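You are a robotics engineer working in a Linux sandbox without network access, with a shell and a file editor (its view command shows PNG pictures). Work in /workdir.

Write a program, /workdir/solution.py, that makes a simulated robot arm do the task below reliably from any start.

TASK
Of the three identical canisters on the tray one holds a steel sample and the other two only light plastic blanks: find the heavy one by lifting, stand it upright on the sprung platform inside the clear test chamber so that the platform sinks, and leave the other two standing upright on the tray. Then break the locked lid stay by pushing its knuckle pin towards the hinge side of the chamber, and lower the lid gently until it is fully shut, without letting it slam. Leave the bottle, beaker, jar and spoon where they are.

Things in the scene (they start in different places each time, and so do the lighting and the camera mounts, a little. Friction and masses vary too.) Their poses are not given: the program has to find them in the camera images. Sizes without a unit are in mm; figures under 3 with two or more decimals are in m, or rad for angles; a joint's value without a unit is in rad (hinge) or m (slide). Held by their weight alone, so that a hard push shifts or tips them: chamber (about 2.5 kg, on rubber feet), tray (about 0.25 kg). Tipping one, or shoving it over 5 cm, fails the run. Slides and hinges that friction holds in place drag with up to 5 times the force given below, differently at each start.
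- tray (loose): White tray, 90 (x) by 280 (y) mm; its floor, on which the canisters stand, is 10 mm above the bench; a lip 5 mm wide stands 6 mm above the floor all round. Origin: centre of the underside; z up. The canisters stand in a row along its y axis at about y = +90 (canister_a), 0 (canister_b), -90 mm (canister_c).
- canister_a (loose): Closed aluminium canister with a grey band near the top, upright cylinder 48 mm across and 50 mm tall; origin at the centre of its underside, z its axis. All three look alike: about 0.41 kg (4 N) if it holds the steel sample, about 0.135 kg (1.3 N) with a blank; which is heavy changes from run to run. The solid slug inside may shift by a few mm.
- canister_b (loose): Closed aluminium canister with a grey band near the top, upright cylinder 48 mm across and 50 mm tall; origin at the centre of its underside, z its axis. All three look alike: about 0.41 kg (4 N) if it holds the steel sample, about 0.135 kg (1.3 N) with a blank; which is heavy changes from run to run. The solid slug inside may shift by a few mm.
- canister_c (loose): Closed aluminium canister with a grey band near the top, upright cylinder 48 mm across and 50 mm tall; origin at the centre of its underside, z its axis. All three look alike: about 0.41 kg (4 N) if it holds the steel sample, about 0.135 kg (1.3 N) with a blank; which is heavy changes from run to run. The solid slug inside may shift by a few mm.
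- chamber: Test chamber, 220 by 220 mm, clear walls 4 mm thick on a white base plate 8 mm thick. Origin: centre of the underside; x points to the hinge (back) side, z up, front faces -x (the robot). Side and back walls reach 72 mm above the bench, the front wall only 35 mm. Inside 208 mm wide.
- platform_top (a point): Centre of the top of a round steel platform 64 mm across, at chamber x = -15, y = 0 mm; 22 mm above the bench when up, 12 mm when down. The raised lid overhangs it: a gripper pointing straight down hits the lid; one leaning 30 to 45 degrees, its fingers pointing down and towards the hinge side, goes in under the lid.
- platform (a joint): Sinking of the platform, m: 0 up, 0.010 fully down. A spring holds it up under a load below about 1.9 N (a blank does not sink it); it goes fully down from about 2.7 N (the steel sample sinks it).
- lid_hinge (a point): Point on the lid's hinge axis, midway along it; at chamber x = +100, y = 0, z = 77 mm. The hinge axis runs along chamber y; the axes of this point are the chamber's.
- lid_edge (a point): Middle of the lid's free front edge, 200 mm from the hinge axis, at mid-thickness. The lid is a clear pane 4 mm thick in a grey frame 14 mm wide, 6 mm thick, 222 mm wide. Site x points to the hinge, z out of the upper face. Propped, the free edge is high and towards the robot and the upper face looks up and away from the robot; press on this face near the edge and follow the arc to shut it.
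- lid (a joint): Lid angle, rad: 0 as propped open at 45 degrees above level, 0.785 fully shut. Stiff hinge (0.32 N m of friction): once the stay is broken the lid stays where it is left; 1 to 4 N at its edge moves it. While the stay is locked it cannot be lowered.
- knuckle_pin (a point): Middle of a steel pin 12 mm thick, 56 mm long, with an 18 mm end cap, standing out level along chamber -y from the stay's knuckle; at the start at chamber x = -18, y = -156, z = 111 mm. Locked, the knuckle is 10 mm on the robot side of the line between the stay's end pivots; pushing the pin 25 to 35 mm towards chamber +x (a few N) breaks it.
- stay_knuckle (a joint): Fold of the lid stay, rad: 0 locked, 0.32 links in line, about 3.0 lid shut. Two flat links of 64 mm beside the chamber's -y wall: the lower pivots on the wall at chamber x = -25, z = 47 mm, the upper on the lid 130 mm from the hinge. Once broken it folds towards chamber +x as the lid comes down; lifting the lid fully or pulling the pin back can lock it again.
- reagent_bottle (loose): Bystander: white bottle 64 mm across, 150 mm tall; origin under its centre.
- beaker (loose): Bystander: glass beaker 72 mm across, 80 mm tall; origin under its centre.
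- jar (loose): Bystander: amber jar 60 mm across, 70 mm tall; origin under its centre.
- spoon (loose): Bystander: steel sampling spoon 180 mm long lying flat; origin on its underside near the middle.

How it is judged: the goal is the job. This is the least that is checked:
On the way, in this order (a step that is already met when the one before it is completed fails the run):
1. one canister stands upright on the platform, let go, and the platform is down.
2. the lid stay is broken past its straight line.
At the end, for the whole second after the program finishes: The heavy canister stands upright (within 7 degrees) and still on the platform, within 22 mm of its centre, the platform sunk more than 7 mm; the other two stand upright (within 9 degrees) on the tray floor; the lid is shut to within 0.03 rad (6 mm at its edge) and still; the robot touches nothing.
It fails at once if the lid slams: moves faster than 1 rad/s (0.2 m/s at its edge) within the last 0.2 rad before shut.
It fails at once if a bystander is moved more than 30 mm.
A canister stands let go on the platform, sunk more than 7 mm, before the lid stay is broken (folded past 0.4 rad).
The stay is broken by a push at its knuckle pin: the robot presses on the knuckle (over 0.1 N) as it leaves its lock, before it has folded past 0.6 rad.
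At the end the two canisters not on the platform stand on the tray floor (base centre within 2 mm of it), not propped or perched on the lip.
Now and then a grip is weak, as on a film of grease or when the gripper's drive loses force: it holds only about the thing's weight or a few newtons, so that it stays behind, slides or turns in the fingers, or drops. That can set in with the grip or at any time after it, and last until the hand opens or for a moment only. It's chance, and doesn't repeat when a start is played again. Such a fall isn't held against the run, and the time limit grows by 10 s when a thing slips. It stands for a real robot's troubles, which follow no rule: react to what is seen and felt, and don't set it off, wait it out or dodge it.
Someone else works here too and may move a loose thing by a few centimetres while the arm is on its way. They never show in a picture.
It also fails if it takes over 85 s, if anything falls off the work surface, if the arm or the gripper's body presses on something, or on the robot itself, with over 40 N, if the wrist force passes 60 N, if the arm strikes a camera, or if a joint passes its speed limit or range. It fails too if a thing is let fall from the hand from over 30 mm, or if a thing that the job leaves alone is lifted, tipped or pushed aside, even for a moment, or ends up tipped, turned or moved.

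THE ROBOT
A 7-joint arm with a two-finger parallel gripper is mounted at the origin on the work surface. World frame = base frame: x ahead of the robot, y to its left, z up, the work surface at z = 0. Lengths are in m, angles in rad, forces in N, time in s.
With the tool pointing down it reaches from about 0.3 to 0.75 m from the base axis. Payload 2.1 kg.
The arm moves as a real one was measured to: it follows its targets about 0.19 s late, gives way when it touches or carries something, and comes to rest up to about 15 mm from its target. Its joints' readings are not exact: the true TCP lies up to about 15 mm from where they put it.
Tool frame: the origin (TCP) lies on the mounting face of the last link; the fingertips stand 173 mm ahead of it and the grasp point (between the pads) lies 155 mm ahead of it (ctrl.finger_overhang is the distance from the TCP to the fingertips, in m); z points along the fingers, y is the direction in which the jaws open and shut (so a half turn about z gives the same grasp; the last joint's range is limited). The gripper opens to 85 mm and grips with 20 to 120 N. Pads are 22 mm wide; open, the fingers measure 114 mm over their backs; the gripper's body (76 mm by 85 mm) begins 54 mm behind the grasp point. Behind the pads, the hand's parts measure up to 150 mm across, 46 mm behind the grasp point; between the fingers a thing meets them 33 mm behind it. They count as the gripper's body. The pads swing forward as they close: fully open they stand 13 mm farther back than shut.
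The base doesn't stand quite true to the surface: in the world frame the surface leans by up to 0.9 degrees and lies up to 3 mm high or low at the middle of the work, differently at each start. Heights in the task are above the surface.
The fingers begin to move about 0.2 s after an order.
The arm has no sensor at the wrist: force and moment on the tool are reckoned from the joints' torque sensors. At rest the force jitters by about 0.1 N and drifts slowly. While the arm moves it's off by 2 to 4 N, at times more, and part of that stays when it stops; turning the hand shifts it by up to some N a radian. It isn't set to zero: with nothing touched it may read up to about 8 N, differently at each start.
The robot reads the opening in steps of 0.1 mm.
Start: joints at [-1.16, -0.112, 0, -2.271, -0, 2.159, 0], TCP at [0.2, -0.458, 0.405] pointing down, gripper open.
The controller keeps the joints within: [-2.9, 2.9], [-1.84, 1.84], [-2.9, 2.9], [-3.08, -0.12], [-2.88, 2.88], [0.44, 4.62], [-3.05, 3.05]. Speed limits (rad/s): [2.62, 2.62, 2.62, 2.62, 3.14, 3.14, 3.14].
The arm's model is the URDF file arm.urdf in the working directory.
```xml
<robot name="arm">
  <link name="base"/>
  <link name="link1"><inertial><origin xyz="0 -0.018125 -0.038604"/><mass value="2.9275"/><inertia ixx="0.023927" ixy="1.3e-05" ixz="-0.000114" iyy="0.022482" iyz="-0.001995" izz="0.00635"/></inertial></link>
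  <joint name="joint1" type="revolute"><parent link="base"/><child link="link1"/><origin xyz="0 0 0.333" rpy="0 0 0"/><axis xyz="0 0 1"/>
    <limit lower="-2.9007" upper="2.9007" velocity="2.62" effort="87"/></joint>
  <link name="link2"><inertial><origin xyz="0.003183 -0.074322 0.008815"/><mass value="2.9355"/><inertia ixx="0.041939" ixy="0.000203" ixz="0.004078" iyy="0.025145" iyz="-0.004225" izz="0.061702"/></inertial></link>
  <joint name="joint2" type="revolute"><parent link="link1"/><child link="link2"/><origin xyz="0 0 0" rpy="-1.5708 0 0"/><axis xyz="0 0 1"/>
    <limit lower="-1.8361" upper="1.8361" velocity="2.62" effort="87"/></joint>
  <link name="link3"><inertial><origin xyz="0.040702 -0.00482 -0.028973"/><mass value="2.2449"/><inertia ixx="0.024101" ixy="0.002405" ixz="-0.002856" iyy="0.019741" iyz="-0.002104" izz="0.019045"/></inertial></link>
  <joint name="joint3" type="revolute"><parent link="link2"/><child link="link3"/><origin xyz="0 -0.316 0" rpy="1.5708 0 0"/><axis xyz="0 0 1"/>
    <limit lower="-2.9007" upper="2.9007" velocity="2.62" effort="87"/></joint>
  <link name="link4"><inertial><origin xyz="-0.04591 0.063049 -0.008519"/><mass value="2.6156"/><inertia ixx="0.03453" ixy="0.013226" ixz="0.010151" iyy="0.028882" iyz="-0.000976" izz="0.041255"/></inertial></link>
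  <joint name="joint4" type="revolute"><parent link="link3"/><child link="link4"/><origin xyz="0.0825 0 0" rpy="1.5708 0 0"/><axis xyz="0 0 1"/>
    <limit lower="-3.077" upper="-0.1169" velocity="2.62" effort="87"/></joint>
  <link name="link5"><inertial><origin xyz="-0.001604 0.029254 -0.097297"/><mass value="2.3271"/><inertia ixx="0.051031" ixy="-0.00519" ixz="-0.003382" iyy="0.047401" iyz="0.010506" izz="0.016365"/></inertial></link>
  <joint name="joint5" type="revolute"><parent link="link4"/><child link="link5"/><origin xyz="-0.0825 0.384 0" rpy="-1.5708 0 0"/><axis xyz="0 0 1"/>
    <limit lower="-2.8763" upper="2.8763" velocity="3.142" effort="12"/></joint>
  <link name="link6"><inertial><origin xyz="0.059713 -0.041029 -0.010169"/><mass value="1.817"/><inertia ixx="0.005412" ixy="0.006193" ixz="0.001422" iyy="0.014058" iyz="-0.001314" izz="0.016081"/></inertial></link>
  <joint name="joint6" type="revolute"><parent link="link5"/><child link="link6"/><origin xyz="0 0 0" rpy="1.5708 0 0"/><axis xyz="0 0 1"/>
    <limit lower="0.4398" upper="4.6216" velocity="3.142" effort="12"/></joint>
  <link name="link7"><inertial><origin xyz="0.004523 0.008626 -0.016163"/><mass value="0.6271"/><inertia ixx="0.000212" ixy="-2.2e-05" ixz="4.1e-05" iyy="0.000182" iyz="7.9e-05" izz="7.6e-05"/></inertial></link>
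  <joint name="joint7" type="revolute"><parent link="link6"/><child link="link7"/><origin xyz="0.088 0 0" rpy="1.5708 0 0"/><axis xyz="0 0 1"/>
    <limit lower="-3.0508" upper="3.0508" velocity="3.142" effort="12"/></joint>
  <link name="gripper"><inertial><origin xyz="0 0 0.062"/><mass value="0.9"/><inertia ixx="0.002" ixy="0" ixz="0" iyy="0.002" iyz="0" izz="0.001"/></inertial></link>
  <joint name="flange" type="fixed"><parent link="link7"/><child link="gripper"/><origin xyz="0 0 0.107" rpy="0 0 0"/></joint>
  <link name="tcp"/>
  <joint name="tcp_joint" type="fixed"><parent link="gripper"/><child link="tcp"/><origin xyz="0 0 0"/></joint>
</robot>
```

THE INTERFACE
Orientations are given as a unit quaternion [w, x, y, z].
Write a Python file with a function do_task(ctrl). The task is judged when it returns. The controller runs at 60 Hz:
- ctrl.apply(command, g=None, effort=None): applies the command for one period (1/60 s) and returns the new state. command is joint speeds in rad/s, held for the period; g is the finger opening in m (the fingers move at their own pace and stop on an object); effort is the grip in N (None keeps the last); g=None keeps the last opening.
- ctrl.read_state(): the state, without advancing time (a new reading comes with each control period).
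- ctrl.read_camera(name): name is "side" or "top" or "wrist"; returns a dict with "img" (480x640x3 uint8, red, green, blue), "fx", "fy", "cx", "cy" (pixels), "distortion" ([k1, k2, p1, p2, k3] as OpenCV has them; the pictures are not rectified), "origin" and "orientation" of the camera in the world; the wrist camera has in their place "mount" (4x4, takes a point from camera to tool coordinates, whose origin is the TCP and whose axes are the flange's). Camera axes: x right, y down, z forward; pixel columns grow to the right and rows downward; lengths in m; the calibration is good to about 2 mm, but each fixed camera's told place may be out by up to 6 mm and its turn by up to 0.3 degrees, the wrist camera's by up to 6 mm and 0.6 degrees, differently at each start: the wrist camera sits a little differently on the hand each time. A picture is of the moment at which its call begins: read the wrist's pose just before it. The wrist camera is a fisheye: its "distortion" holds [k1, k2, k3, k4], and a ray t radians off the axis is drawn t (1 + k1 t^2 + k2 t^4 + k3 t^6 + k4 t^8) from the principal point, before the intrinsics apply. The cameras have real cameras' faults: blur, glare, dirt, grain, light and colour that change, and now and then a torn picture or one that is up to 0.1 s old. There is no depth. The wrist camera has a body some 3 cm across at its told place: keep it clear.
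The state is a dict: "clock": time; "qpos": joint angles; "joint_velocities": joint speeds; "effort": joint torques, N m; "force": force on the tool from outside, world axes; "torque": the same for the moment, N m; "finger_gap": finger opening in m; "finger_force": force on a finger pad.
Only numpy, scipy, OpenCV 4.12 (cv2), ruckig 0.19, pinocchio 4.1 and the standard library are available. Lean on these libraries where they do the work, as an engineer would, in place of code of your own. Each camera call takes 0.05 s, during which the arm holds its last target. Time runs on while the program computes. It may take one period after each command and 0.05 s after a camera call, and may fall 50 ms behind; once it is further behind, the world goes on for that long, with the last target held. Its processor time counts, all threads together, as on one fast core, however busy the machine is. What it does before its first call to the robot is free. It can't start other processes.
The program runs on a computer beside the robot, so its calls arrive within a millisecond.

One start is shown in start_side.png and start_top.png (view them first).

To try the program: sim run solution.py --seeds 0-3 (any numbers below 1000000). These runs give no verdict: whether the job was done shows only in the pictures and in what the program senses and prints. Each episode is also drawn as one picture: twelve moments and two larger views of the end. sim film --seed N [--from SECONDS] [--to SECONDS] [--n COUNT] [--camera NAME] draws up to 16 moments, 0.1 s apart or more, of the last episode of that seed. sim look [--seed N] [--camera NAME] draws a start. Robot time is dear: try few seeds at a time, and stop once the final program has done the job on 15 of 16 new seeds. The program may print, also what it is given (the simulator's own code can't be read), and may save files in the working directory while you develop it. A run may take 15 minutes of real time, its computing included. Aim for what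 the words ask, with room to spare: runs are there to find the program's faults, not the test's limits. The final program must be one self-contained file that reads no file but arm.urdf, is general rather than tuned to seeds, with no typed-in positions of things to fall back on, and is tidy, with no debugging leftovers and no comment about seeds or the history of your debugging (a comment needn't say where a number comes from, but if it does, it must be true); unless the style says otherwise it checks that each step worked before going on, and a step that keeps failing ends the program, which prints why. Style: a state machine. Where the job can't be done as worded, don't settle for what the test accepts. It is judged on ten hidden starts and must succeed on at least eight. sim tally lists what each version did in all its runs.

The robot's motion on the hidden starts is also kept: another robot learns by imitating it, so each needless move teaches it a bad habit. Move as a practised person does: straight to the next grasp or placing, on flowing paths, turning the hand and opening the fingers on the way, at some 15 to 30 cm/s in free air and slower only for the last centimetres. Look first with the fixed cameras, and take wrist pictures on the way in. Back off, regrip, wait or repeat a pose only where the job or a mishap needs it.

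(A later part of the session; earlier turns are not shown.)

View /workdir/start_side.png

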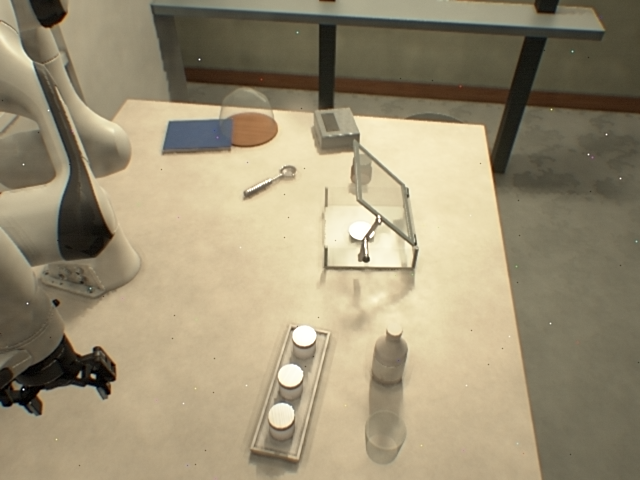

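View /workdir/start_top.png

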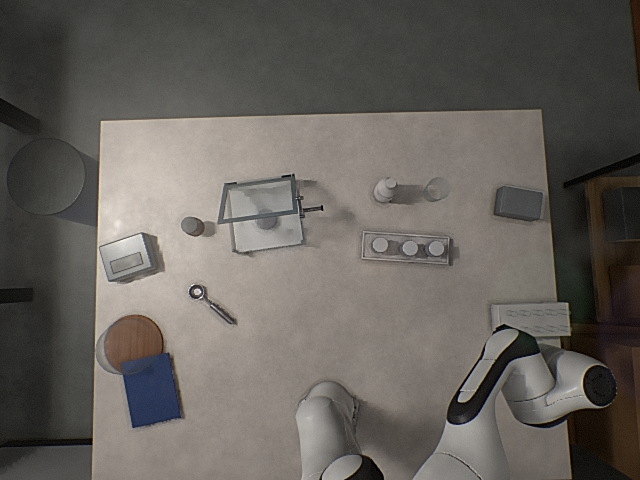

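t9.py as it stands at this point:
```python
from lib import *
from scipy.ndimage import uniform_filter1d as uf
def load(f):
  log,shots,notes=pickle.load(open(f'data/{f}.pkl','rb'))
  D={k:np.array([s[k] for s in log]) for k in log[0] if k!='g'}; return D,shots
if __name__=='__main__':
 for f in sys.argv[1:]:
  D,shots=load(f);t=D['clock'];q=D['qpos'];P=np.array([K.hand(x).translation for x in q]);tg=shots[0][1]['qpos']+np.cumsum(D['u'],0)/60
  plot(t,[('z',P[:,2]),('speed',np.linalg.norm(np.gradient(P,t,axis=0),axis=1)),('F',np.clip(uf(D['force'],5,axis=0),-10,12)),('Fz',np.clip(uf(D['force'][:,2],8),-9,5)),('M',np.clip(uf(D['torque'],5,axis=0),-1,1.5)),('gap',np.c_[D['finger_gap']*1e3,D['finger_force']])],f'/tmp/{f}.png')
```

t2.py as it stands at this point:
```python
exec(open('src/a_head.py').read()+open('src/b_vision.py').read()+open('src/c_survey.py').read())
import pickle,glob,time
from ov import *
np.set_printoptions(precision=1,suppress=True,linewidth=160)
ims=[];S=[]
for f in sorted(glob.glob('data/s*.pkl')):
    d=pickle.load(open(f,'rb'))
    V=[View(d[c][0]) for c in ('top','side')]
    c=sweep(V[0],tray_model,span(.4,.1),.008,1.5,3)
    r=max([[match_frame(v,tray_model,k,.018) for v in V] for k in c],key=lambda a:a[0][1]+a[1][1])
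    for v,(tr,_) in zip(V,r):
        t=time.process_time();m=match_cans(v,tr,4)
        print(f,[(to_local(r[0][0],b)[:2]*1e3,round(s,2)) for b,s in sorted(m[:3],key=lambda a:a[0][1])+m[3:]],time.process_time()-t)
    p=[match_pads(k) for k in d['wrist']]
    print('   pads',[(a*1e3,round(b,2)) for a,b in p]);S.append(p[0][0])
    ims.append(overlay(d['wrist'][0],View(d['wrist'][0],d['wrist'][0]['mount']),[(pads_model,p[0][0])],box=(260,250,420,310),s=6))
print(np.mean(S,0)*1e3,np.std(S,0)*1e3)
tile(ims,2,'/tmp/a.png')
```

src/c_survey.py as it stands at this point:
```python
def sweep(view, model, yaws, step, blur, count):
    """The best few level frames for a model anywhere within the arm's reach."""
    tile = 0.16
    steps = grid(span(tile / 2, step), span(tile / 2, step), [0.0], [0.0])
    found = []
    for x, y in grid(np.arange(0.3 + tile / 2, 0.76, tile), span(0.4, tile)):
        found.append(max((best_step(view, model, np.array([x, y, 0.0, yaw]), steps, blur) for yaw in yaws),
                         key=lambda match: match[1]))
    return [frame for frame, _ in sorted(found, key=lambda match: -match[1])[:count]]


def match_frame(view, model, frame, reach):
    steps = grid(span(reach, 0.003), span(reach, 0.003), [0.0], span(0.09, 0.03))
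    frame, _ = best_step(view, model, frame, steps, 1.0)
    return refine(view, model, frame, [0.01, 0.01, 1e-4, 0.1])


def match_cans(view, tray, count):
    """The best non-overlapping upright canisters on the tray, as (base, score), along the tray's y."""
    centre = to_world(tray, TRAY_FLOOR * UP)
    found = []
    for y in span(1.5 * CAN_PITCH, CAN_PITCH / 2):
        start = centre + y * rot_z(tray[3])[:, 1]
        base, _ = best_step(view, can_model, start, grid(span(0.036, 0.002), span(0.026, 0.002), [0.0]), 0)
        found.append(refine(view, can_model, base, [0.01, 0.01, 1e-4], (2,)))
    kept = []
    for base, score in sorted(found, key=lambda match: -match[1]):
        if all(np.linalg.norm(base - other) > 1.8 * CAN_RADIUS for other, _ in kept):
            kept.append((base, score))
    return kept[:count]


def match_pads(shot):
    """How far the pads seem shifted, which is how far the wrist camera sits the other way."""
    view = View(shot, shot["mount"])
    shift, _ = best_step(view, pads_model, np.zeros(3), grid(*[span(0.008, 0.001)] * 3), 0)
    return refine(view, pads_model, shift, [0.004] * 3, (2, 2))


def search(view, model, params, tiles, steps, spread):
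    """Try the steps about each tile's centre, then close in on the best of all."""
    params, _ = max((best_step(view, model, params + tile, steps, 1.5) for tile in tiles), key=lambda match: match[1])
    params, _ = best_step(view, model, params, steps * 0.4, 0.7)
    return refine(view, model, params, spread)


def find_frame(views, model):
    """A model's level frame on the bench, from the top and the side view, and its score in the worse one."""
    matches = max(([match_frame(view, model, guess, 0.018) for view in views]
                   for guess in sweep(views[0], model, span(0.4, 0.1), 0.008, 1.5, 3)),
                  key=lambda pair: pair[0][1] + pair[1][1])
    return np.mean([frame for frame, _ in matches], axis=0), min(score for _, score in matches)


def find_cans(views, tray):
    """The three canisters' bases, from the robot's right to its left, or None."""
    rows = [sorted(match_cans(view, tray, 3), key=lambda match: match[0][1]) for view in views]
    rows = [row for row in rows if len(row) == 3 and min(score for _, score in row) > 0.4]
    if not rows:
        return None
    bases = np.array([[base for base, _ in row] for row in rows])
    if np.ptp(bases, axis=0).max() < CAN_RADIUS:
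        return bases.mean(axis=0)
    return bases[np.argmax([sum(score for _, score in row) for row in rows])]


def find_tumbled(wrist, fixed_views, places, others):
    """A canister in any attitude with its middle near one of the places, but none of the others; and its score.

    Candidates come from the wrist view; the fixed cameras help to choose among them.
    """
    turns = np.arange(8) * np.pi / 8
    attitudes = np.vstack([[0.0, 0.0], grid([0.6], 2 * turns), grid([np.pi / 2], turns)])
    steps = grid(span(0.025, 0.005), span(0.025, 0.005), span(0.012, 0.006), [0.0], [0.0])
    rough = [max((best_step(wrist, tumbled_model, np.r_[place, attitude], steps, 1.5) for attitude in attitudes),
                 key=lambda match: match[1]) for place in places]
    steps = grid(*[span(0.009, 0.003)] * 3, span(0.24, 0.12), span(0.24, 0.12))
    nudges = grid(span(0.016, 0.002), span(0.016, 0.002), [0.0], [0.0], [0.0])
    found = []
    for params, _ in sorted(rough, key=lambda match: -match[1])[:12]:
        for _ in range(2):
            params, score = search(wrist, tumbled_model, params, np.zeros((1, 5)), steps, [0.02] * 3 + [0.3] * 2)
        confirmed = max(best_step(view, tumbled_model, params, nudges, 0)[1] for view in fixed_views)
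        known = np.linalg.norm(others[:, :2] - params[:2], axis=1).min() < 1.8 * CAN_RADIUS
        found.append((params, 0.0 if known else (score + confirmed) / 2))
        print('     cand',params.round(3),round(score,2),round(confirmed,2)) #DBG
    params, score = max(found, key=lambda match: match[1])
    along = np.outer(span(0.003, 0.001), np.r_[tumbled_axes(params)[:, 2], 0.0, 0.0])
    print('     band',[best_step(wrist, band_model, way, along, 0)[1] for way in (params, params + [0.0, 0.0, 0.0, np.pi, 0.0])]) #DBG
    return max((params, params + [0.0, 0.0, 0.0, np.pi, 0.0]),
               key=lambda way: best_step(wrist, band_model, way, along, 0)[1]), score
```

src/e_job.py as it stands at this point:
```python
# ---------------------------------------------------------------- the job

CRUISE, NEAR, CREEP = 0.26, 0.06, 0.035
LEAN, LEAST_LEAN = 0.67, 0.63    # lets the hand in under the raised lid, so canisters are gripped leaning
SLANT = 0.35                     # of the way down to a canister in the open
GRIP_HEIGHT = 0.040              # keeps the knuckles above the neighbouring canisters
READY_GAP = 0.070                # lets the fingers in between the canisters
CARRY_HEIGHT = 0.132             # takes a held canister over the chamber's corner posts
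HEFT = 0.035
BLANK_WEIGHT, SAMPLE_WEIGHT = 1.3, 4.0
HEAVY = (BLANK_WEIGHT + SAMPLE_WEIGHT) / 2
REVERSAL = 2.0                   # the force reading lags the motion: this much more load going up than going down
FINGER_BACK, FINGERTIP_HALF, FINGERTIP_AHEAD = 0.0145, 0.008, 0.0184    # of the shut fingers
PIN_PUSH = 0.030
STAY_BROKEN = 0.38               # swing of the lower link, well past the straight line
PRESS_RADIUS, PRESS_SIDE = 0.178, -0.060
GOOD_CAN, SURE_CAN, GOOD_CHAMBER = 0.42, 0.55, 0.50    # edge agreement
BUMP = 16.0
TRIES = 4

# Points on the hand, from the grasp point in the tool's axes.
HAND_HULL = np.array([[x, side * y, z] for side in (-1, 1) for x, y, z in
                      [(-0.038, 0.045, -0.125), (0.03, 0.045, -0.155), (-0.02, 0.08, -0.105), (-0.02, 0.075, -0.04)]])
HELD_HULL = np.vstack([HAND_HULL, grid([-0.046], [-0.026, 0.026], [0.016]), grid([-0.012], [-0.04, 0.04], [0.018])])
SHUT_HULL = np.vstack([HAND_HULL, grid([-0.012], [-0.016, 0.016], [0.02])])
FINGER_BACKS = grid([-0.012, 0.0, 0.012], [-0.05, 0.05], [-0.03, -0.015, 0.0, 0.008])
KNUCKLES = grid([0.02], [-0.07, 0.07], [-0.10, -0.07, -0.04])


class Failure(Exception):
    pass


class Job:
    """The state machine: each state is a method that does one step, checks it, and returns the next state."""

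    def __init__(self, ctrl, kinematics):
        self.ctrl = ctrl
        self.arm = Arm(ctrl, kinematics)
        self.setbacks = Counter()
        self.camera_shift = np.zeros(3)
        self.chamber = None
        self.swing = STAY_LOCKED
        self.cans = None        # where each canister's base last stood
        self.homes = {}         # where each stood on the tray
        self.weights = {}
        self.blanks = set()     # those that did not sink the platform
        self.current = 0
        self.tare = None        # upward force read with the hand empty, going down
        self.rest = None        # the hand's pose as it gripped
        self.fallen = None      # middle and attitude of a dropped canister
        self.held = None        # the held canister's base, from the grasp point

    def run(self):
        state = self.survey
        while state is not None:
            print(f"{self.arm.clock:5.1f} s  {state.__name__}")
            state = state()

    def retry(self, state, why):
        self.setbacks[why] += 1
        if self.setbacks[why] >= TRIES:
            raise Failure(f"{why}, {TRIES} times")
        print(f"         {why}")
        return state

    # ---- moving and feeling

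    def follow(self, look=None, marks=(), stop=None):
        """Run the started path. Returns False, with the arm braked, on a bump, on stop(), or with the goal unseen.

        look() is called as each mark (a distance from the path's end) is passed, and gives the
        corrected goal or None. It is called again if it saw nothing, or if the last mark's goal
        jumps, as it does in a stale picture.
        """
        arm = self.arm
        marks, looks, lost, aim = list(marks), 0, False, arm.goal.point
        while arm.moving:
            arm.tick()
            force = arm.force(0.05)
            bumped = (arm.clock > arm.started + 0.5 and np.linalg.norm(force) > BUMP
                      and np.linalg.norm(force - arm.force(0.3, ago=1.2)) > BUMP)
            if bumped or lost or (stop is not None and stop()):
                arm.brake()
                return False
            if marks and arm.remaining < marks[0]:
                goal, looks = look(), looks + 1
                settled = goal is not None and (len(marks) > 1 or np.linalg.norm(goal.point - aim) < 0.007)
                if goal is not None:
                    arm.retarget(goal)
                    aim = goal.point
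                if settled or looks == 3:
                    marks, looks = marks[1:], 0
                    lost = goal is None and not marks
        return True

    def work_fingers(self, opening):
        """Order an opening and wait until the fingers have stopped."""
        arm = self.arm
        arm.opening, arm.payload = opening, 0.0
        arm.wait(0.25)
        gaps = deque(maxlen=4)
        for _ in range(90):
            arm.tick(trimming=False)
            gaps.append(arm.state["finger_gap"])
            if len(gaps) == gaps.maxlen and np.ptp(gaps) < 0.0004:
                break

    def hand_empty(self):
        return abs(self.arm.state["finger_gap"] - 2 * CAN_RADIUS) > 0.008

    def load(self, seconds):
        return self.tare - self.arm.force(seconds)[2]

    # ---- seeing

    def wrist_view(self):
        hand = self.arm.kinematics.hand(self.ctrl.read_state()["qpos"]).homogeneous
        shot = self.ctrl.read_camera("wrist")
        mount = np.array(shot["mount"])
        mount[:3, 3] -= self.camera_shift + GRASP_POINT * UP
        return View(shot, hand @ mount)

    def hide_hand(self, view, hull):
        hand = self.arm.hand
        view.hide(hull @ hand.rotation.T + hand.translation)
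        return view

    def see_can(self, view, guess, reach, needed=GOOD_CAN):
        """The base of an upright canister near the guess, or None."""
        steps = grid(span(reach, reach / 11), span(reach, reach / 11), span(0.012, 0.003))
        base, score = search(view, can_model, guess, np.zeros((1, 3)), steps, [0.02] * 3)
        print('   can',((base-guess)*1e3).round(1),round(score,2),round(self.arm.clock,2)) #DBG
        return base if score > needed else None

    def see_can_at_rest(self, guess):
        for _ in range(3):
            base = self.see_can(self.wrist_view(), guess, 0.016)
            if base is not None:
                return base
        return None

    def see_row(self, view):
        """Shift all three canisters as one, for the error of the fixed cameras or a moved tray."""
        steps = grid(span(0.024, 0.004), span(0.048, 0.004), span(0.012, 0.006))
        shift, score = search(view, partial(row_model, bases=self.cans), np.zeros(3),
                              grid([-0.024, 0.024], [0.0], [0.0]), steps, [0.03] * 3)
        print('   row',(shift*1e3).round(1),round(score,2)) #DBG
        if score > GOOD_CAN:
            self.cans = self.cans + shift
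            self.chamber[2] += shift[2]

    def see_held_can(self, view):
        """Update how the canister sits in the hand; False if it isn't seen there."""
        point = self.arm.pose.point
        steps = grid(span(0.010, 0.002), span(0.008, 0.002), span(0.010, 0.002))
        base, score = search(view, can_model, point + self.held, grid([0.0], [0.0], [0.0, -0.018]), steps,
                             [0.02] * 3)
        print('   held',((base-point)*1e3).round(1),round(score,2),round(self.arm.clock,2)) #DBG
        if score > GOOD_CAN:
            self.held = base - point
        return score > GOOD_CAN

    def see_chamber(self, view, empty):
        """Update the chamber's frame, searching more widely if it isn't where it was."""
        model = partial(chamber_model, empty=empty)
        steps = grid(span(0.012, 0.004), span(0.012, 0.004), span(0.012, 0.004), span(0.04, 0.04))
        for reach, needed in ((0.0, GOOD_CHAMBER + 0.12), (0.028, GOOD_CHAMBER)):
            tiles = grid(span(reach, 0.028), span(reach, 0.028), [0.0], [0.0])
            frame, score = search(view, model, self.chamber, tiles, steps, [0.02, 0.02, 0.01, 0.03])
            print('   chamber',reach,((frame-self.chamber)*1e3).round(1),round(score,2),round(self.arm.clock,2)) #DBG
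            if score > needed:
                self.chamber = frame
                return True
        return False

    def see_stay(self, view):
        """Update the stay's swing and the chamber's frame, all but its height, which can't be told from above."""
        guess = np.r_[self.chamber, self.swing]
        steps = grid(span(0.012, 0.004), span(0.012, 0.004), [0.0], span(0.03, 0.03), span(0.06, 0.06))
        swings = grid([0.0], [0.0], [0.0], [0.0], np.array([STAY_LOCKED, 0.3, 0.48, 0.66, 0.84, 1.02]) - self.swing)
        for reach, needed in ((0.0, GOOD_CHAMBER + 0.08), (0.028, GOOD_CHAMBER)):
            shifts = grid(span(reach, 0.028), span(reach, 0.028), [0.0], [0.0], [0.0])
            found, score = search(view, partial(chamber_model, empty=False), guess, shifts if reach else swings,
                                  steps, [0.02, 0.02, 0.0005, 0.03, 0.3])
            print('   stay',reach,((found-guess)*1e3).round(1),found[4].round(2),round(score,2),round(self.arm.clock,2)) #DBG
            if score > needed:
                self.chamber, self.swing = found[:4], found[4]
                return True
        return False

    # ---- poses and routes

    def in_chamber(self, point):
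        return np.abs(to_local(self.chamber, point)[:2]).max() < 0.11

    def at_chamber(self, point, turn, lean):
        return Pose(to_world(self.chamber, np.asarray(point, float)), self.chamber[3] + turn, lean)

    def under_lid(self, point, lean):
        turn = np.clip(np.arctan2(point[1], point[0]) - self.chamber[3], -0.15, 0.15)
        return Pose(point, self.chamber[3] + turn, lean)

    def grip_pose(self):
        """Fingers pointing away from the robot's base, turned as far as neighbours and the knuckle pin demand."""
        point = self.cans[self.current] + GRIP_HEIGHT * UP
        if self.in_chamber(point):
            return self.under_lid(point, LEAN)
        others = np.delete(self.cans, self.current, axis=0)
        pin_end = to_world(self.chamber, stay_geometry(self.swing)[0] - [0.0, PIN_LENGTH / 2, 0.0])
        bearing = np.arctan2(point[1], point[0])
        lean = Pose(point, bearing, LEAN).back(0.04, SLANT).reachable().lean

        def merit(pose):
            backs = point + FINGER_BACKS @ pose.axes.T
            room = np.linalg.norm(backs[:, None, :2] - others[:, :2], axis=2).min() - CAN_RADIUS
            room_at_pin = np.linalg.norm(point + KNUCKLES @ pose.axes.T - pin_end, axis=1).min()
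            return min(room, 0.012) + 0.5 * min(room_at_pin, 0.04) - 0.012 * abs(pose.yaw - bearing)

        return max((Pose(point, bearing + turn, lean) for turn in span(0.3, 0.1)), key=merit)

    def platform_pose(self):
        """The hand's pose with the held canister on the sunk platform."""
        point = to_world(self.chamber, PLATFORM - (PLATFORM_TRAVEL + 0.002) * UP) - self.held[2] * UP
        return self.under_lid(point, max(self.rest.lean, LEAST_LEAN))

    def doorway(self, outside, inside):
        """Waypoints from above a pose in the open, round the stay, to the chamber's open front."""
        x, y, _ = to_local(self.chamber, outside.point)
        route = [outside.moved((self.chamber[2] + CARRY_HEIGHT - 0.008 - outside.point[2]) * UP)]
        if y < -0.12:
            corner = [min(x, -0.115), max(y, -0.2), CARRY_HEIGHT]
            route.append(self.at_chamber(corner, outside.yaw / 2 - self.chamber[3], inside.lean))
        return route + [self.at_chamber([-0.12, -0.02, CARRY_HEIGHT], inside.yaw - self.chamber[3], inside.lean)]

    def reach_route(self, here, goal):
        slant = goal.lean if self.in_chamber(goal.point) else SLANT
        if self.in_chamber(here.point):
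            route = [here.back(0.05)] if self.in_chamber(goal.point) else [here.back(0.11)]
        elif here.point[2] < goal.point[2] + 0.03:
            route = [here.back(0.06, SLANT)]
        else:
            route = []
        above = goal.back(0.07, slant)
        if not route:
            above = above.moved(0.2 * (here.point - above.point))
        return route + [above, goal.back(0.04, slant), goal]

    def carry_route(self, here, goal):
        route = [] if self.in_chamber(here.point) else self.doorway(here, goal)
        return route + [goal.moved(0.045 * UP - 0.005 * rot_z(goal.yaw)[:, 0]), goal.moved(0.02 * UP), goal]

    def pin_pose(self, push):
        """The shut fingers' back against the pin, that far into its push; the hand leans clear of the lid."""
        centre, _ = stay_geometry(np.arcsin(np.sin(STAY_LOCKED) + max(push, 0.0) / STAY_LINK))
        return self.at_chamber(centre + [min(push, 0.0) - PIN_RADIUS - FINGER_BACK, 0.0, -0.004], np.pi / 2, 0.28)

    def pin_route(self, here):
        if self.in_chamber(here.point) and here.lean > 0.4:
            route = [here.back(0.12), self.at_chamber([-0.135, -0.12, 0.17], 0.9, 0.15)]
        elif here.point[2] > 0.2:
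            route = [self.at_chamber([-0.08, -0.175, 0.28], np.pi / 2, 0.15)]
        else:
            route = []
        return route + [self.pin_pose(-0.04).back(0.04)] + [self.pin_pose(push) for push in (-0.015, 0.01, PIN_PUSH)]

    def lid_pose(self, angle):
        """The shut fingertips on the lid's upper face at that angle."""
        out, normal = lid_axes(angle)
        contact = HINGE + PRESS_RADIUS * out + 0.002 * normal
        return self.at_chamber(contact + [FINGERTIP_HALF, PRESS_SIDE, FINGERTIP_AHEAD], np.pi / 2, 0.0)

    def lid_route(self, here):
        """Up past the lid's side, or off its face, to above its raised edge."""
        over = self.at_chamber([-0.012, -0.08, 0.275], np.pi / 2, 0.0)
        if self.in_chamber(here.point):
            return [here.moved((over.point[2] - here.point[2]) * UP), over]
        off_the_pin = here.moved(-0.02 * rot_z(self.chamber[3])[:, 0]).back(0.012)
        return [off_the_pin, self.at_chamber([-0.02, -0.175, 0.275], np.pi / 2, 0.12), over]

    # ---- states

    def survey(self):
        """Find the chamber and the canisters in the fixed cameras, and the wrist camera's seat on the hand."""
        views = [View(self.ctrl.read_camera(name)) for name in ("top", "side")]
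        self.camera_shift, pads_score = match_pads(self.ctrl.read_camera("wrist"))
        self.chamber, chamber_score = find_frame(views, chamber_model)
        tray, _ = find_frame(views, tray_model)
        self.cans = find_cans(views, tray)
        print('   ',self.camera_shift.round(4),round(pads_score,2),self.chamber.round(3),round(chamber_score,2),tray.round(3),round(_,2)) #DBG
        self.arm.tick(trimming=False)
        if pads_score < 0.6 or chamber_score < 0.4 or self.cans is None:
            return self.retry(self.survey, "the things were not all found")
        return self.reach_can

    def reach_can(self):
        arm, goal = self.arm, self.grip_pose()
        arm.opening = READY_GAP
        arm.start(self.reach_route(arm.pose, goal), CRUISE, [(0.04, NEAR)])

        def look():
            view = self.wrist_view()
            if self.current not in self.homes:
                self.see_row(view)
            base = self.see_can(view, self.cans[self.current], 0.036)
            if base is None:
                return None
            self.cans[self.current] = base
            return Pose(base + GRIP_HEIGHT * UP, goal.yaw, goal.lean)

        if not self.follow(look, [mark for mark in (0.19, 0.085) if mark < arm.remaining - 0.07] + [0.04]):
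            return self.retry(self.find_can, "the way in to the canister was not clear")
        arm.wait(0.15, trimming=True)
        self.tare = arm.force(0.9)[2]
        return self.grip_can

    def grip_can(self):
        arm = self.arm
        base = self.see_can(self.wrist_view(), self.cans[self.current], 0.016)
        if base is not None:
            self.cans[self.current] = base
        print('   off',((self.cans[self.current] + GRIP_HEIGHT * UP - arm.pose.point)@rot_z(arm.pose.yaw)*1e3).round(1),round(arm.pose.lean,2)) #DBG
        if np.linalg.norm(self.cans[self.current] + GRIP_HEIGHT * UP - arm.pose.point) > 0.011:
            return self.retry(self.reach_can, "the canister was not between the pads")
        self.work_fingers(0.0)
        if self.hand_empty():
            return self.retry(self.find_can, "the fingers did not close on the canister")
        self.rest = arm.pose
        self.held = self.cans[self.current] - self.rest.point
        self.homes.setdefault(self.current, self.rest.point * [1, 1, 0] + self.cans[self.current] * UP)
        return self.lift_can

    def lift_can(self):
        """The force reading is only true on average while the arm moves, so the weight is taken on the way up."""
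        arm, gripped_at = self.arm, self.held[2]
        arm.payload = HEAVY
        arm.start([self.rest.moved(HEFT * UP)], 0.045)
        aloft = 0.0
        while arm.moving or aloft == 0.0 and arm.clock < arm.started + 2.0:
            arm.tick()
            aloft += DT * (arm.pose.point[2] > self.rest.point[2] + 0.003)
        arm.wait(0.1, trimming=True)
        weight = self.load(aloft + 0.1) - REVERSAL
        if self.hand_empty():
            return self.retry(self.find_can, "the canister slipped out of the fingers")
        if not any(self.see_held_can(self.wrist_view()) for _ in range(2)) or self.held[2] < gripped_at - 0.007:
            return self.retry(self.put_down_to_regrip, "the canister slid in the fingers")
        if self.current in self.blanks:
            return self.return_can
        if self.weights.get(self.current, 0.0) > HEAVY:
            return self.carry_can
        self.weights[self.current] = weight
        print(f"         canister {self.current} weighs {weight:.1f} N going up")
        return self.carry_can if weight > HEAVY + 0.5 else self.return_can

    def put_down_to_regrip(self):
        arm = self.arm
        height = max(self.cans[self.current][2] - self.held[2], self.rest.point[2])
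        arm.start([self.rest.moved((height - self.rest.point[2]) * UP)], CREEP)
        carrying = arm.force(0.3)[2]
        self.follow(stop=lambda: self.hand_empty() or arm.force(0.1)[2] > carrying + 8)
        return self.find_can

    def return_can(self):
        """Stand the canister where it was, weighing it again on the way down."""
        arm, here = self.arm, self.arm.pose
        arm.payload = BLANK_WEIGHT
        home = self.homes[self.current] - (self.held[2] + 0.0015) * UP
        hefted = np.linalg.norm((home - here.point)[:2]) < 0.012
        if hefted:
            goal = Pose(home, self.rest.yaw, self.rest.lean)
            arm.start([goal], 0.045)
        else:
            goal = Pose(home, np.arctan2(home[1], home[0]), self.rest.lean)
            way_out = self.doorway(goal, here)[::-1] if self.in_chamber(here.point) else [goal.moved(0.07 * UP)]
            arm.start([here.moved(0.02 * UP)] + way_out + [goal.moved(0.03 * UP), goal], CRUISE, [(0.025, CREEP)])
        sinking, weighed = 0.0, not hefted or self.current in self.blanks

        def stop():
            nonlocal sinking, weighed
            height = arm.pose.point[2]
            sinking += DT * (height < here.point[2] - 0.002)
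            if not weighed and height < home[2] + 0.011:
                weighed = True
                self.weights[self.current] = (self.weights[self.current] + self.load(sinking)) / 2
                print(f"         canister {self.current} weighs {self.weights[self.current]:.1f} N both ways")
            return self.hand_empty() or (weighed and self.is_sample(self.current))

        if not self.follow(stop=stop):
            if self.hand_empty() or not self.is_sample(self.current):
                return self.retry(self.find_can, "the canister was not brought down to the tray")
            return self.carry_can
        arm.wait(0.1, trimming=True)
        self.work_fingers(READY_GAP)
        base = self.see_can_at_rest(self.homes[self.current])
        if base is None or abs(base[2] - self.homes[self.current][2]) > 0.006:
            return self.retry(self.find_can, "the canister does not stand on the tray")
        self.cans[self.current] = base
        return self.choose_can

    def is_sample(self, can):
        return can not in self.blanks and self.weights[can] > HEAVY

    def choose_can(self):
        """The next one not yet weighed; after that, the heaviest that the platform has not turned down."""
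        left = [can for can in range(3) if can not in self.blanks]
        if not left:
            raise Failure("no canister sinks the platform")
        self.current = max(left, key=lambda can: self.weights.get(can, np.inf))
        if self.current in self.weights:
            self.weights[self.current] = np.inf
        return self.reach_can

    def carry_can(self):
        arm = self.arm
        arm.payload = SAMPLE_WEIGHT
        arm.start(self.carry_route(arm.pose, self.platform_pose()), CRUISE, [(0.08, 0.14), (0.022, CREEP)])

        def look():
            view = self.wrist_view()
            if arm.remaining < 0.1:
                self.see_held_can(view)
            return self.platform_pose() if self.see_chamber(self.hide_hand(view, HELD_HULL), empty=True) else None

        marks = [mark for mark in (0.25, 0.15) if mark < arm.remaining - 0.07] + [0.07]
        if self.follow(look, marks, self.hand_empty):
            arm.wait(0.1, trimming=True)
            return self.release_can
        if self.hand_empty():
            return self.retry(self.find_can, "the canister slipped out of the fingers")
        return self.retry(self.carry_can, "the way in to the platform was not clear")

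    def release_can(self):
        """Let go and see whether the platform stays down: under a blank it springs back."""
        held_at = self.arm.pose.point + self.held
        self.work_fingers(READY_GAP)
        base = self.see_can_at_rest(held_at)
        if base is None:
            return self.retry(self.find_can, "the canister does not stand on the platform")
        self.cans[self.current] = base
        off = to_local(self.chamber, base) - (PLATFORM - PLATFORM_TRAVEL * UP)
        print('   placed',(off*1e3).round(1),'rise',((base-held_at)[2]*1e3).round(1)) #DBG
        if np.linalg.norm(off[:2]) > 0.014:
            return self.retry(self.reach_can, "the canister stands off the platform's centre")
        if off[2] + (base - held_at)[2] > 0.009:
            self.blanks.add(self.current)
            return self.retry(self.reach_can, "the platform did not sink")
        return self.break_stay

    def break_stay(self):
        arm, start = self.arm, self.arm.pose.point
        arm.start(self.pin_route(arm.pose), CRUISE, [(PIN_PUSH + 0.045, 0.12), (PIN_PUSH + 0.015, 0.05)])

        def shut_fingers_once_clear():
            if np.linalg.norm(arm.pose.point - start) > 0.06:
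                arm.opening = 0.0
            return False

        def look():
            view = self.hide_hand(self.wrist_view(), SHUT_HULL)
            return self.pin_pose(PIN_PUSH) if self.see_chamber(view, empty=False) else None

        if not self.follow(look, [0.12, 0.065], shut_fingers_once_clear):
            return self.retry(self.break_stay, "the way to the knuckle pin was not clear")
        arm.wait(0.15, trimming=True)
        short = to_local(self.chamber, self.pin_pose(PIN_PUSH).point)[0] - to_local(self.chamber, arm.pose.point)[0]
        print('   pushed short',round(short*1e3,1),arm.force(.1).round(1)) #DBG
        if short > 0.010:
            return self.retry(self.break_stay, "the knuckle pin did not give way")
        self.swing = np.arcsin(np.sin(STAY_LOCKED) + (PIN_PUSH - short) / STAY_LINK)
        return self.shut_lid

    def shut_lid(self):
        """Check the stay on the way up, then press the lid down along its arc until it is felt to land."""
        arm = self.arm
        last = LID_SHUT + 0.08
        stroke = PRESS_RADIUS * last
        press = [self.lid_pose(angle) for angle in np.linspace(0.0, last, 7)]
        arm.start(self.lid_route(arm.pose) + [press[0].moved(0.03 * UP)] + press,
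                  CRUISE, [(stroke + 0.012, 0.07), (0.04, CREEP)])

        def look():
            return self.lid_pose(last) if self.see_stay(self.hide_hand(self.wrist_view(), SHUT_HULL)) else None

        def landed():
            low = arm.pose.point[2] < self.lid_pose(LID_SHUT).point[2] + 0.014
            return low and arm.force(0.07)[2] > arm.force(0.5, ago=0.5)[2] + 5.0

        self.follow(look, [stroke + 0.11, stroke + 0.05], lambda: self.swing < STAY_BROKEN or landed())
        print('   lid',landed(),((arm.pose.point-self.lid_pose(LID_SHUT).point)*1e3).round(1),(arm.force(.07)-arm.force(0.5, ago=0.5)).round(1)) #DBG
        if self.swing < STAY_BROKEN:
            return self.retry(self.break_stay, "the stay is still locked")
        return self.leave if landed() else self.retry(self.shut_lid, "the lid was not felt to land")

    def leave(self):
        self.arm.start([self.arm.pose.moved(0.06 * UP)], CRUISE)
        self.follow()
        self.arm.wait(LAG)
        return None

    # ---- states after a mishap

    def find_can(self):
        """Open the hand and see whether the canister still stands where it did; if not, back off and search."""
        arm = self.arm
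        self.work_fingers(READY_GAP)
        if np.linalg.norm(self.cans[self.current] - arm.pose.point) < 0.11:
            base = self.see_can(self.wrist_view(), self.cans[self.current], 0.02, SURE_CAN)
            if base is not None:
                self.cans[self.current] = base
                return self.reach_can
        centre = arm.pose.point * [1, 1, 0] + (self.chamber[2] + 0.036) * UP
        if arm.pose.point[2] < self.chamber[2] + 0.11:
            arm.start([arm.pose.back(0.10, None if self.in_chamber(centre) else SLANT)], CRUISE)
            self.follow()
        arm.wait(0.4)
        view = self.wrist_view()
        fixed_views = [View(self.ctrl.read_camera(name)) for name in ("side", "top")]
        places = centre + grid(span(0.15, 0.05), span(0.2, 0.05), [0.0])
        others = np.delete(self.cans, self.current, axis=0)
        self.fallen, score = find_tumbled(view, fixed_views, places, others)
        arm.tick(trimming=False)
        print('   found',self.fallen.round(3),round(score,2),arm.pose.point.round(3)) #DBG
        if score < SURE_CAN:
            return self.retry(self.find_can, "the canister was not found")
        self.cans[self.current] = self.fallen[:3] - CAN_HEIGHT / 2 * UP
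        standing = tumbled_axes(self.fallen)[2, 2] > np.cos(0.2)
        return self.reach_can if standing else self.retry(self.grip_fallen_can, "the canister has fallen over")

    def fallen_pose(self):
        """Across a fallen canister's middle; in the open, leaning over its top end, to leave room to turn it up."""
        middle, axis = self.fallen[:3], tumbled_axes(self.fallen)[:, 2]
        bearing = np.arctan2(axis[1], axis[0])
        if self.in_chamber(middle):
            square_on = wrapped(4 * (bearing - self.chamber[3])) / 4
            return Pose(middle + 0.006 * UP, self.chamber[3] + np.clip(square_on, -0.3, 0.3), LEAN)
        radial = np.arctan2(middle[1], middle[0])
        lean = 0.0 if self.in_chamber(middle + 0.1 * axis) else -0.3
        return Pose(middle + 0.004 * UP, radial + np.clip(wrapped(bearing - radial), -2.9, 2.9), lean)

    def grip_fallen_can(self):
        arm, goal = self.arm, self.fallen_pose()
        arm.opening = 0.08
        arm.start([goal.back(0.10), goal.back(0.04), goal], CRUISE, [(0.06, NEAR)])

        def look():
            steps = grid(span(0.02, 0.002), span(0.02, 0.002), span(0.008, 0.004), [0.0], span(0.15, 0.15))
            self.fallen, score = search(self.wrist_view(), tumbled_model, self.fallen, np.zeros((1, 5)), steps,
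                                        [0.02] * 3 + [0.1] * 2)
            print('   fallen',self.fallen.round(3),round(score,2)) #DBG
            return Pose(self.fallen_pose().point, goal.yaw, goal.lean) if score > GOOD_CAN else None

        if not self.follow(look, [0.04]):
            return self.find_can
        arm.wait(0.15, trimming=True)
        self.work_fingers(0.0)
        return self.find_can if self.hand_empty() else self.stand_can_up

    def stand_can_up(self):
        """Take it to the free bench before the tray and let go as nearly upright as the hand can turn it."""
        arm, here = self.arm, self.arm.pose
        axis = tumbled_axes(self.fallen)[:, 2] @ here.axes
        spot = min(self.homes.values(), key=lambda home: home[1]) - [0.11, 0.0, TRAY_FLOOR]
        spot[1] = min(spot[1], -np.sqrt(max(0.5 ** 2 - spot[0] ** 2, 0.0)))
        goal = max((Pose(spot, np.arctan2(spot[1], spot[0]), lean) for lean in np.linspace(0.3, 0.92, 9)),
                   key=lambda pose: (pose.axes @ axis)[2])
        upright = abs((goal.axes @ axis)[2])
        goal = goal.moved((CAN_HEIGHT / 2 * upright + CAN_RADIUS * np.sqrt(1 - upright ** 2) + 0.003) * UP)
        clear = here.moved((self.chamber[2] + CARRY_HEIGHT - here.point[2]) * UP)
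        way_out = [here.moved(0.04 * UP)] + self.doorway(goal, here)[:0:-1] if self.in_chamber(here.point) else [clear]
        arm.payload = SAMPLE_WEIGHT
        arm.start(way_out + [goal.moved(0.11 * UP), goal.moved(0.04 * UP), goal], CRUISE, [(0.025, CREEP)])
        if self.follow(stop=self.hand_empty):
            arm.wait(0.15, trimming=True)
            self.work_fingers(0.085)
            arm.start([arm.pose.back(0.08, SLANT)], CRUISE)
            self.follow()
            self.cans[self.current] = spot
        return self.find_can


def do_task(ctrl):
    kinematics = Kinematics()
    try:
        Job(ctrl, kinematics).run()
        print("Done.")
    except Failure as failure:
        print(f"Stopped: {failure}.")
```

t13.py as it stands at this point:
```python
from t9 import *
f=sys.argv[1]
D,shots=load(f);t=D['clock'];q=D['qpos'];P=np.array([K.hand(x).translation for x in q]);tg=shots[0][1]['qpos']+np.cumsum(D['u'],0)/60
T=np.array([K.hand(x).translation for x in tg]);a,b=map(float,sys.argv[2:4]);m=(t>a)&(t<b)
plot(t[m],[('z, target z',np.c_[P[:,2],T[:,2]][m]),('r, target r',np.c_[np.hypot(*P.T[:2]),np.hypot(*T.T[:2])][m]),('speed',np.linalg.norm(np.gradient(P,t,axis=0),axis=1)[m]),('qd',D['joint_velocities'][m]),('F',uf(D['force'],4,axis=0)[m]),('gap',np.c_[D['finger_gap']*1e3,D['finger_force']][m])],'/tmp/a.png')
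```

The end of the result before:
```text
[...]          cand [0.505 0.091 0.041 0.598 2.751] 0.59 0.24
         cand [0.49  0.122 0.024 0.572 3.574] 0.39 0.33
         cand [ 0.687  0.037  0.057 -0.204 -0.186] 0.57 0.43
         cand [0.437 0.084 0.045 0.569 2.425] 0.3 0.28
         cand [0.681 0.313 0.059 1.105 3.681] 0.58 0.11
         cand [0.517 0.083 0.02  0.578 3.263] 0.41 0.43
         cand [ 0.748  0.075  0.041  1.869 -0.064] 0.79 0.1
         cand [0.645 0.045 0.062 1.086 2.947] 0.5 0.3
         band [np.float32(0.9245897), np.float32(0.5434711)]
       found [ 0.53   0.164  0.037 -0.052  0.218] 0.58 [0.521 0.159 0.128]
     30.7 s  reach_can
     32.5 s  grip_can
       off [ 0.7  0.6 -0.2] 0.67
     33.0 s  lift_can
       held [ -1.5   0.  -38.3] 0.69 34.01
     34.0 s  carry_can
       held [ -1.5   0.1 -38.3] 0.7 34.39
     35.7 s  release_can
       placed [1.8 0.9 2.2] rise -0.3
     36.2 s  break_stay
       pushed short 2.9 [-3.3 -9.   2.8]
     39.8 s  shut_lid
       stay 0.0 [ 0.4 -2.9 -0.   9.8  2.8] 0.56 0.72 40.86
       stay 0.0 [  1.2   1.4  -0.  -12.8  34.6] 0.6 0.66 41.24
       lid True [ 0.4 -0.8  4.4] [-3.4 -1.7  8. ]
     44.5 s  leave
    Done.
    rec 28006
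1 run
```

```bash
cd /workdir; python3 - <<'E'
s=open('src/c_survey.py').read()
s=s[:s.index("def find_tumbled")]+'''def find_newcomers(views, earlier_views):
    """Standing or lying canisters that both fixed cameras see now and did not before, best first."""
    offsets = span(0.052, 0.004)
    steps = grid(offsets, offsets, [0.0], [0.0], [0.0])
    attitudes = np.vstack([[0.0, 0.0], grid([np.pi / 2], np.arange(8) * np.pi / 8)])
    found = []
    for place, attitude in product(grid(np.arange(0.34, 0.7, 0.08), span(0.4, 0.08), [0.031]), attitudes):
        params, total = np.r_[place, attitude], 0.0
        for view, earlier in zip(views, earlier_views):
            sighting = Sighting(view, tumbled_model, params)
            now = sighting.scores(steps)
            sighting.view = earlier
            fresh = now - 0.5 * np.maximum(sighting.scores(steps), 0.0)
            fresh = cv2.dilate(fresh.reshape(len(offsets), -1), np.ones((5, 5)))    # the cameras disagree a little
            total = total + cv2.blur(fresh, (3, 3)).ravel() / len(views)
        found.append((params + steps[np.argmax(total)], total.max()))
    return sorted(found, key=lambda match: -match[1])


def match_tumbled(view, guess):
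    """A canister in any attitude near the guess, right way round by its band, and its score."""
    turns = np.arange(8) * np.pi / 4
    attitudes = np.vstack([guess[3:], [0.0, 0.0], grid([0.3, 0.6], turns), grid([np.pi / 2], turns / 2)])
    shifts = grid(span(0.024, 0.003), span(0.024, 0.003), span(0.012, 0.003), [0.0], [0.0])
    rough = sorted((best_step(view, tumbled_model, np.r_[guess[:3], attitude], shifts, 1.5) for attitude in attitudes),
                   key=lambda match: -match[1])
    steps = grid(*[span(0.006, 0.002)] * 3, span(0.2, 0.1), span(0.2, 0.1))
    params, score = max((search(view, tumbled_model, params, np.zeros((1, 5)), steps, [0.02] * 3 + [0.3] * 2)
                         for params, _ in rough[:6]), key=lambda match: match[1])
    along = np.outer(span(0.002, 0.001), np.r_[tumbled_axes(params)[:, 2], 0.0, 0.0])
    print('     band',[best_step(view, band_model, way, along, 0)[1] for way in (params, params + [0.0, 0.0, 0.0, np.pi, 0.0])]) #DBG
    return max((params, params + [0.0, 0.0, 0.0, np.pi, 0.0]),
               key=lambda way: best_step(view, band_model, way, along, 0)[1]), score


'''
open('src/c_survey.py','w').write(s)
s=open('src/e_job.py').read()
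a=s.index("    def find_can(");b=s.index("    def fallen_pose")
s=s[:a]+'''    def find_can(self):
        """Open the hand and see whether the canister still stands where it did."""
        self.work_fingers(READY_GAP)
        if np.linalg.norm(self.cans[self.current] - self.arm.pose.point) < 0.12:
            base = self.see_can(self.wrist_view(), self.cans[self.current], 0.016, SURE_CAN)
            if base is not None:
                self.cans[self.current] = base
                return self.reach_can
        return self.search_bench

    def search_bench(self):
        """Draw the arm out of the fixed cameras' way and look for the canister."""
        arm, here = self.arm, self.arm.pose
        arm.start([here.back(0.10, None if self.in_chamber(here.point) else 0.0), OUT_OF_THE_WAY], CRUISE)
        self.follow()
        arm.wait(0.3)
        others = np.delete(self.cans, self.current, axis=0)
        found = [(params, score) for params, score in find_newcomers(self.fixed_views(), self.first_views)
                 if np.linalg.norm(others[:, :2] - params[:2], axis=1).min() > 1.8 * CAN_RADIUS]
        for p,sc in found[:5]: print('     cand',p.round(3),round(sc,2)) #DBG
        arm.tick(trimming=False)
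        self.fallen, score = found[0]
        return self.inspect_can if score > 0.3 else self.retry(self.search_bench, "the canister was not found")

    def inspect_can(self):
        """Look at it from close by, to be sure of it and to see which way up it is."""
        arm, middle = self.arm, self.fallen[:3]
        facing = self.under_lid(middle, LEAN) if self.in_chamber(middle) else Pose(middle, np.arctan2(middle[1], middle[0]), 0.1)
        arm.start([facing.back(0.18), facing.back(0.11)], CRUISE)
        self.follow()
        arm.wait(0.3)
        self.fallen, score = match_tumbled(self.wrist_view(), self.fallen)
        arm.tick(trimming=False)
        print('   inspected',self.fallen.round(3),round(score,2)) #DBG
        if score < SURE_CAN:
            return self.retry(self.search_bench, "the canister was not found")
        self.cans[self.current] = self.fallen[:3] - CAN_HEIGHT / 2 * UP
        standing = tumbled_axes(self.fallen)[2, 2] > np.cos(0.2)
        return self.reach_can if standing else self.retry(self.grip_fallen_can, "the canister has fallen over")

'''+s[b:]
s=s.replace('''        views = [View(self.ctrl.read_camera(name)) for name in ("top", "side")]
''','''        self.first_views = views = self.fixed_views()
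''')
s=s.replace('''    def wrist_view(''','''    def fixed_views(self):
        return [View(self.ctrl.read_camera(name)) for name in ("top", "side")]

    def wrist_view(''')
s=s.replace("        self.chamber = None\n","        self.first_views = self.chamber = None\n")
s=s.replace("TRIES = 4\n","TRIES = 4\nOUT_OF_THE_WAY = Pose(np.array([0.27, 0.0, 0.25]), 0.0, 0.0)\n")
s=s.replace('''            return self.find_can
        arm.wait(0.15, trimming=True)
        self.work_fingers(0.0)''','''            return self.find_can
        arm.wait(0.15, trimming=True)
        self.work_fingers(0.0)
        print('   gap',arm.state['finger_gap'],arm.pose) #DBG''')
s=s.replace('''            arm.start([arm.pose.back(0.08, SLANT)], CRUISE)
            self.follow()
''','''            arm.start([arm.pose.back(0.06, SLANT)], CRUISE)
            self.follow()
            arm.wait(0.4)
''')
open('src/e_job.py','w').write(s)
E
python3 - <<'E'
from t9 import *
ims=[]
for f,a,b in (('r8972',10,25),('r84917',7,13)):
  D,shots=load(f)
  ims+=[cv2.putText(k['img'][60:420,100:540,::-1].copy(),f"{st['clock']:.1f}",(5,20),0,.7,(0,0,255),2) for n,st,k in shots if a<st['clock']<b and n!='top'][:8]
tile(ims,4,'/tmp/a.png')
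E
```

View /tmp/a.png

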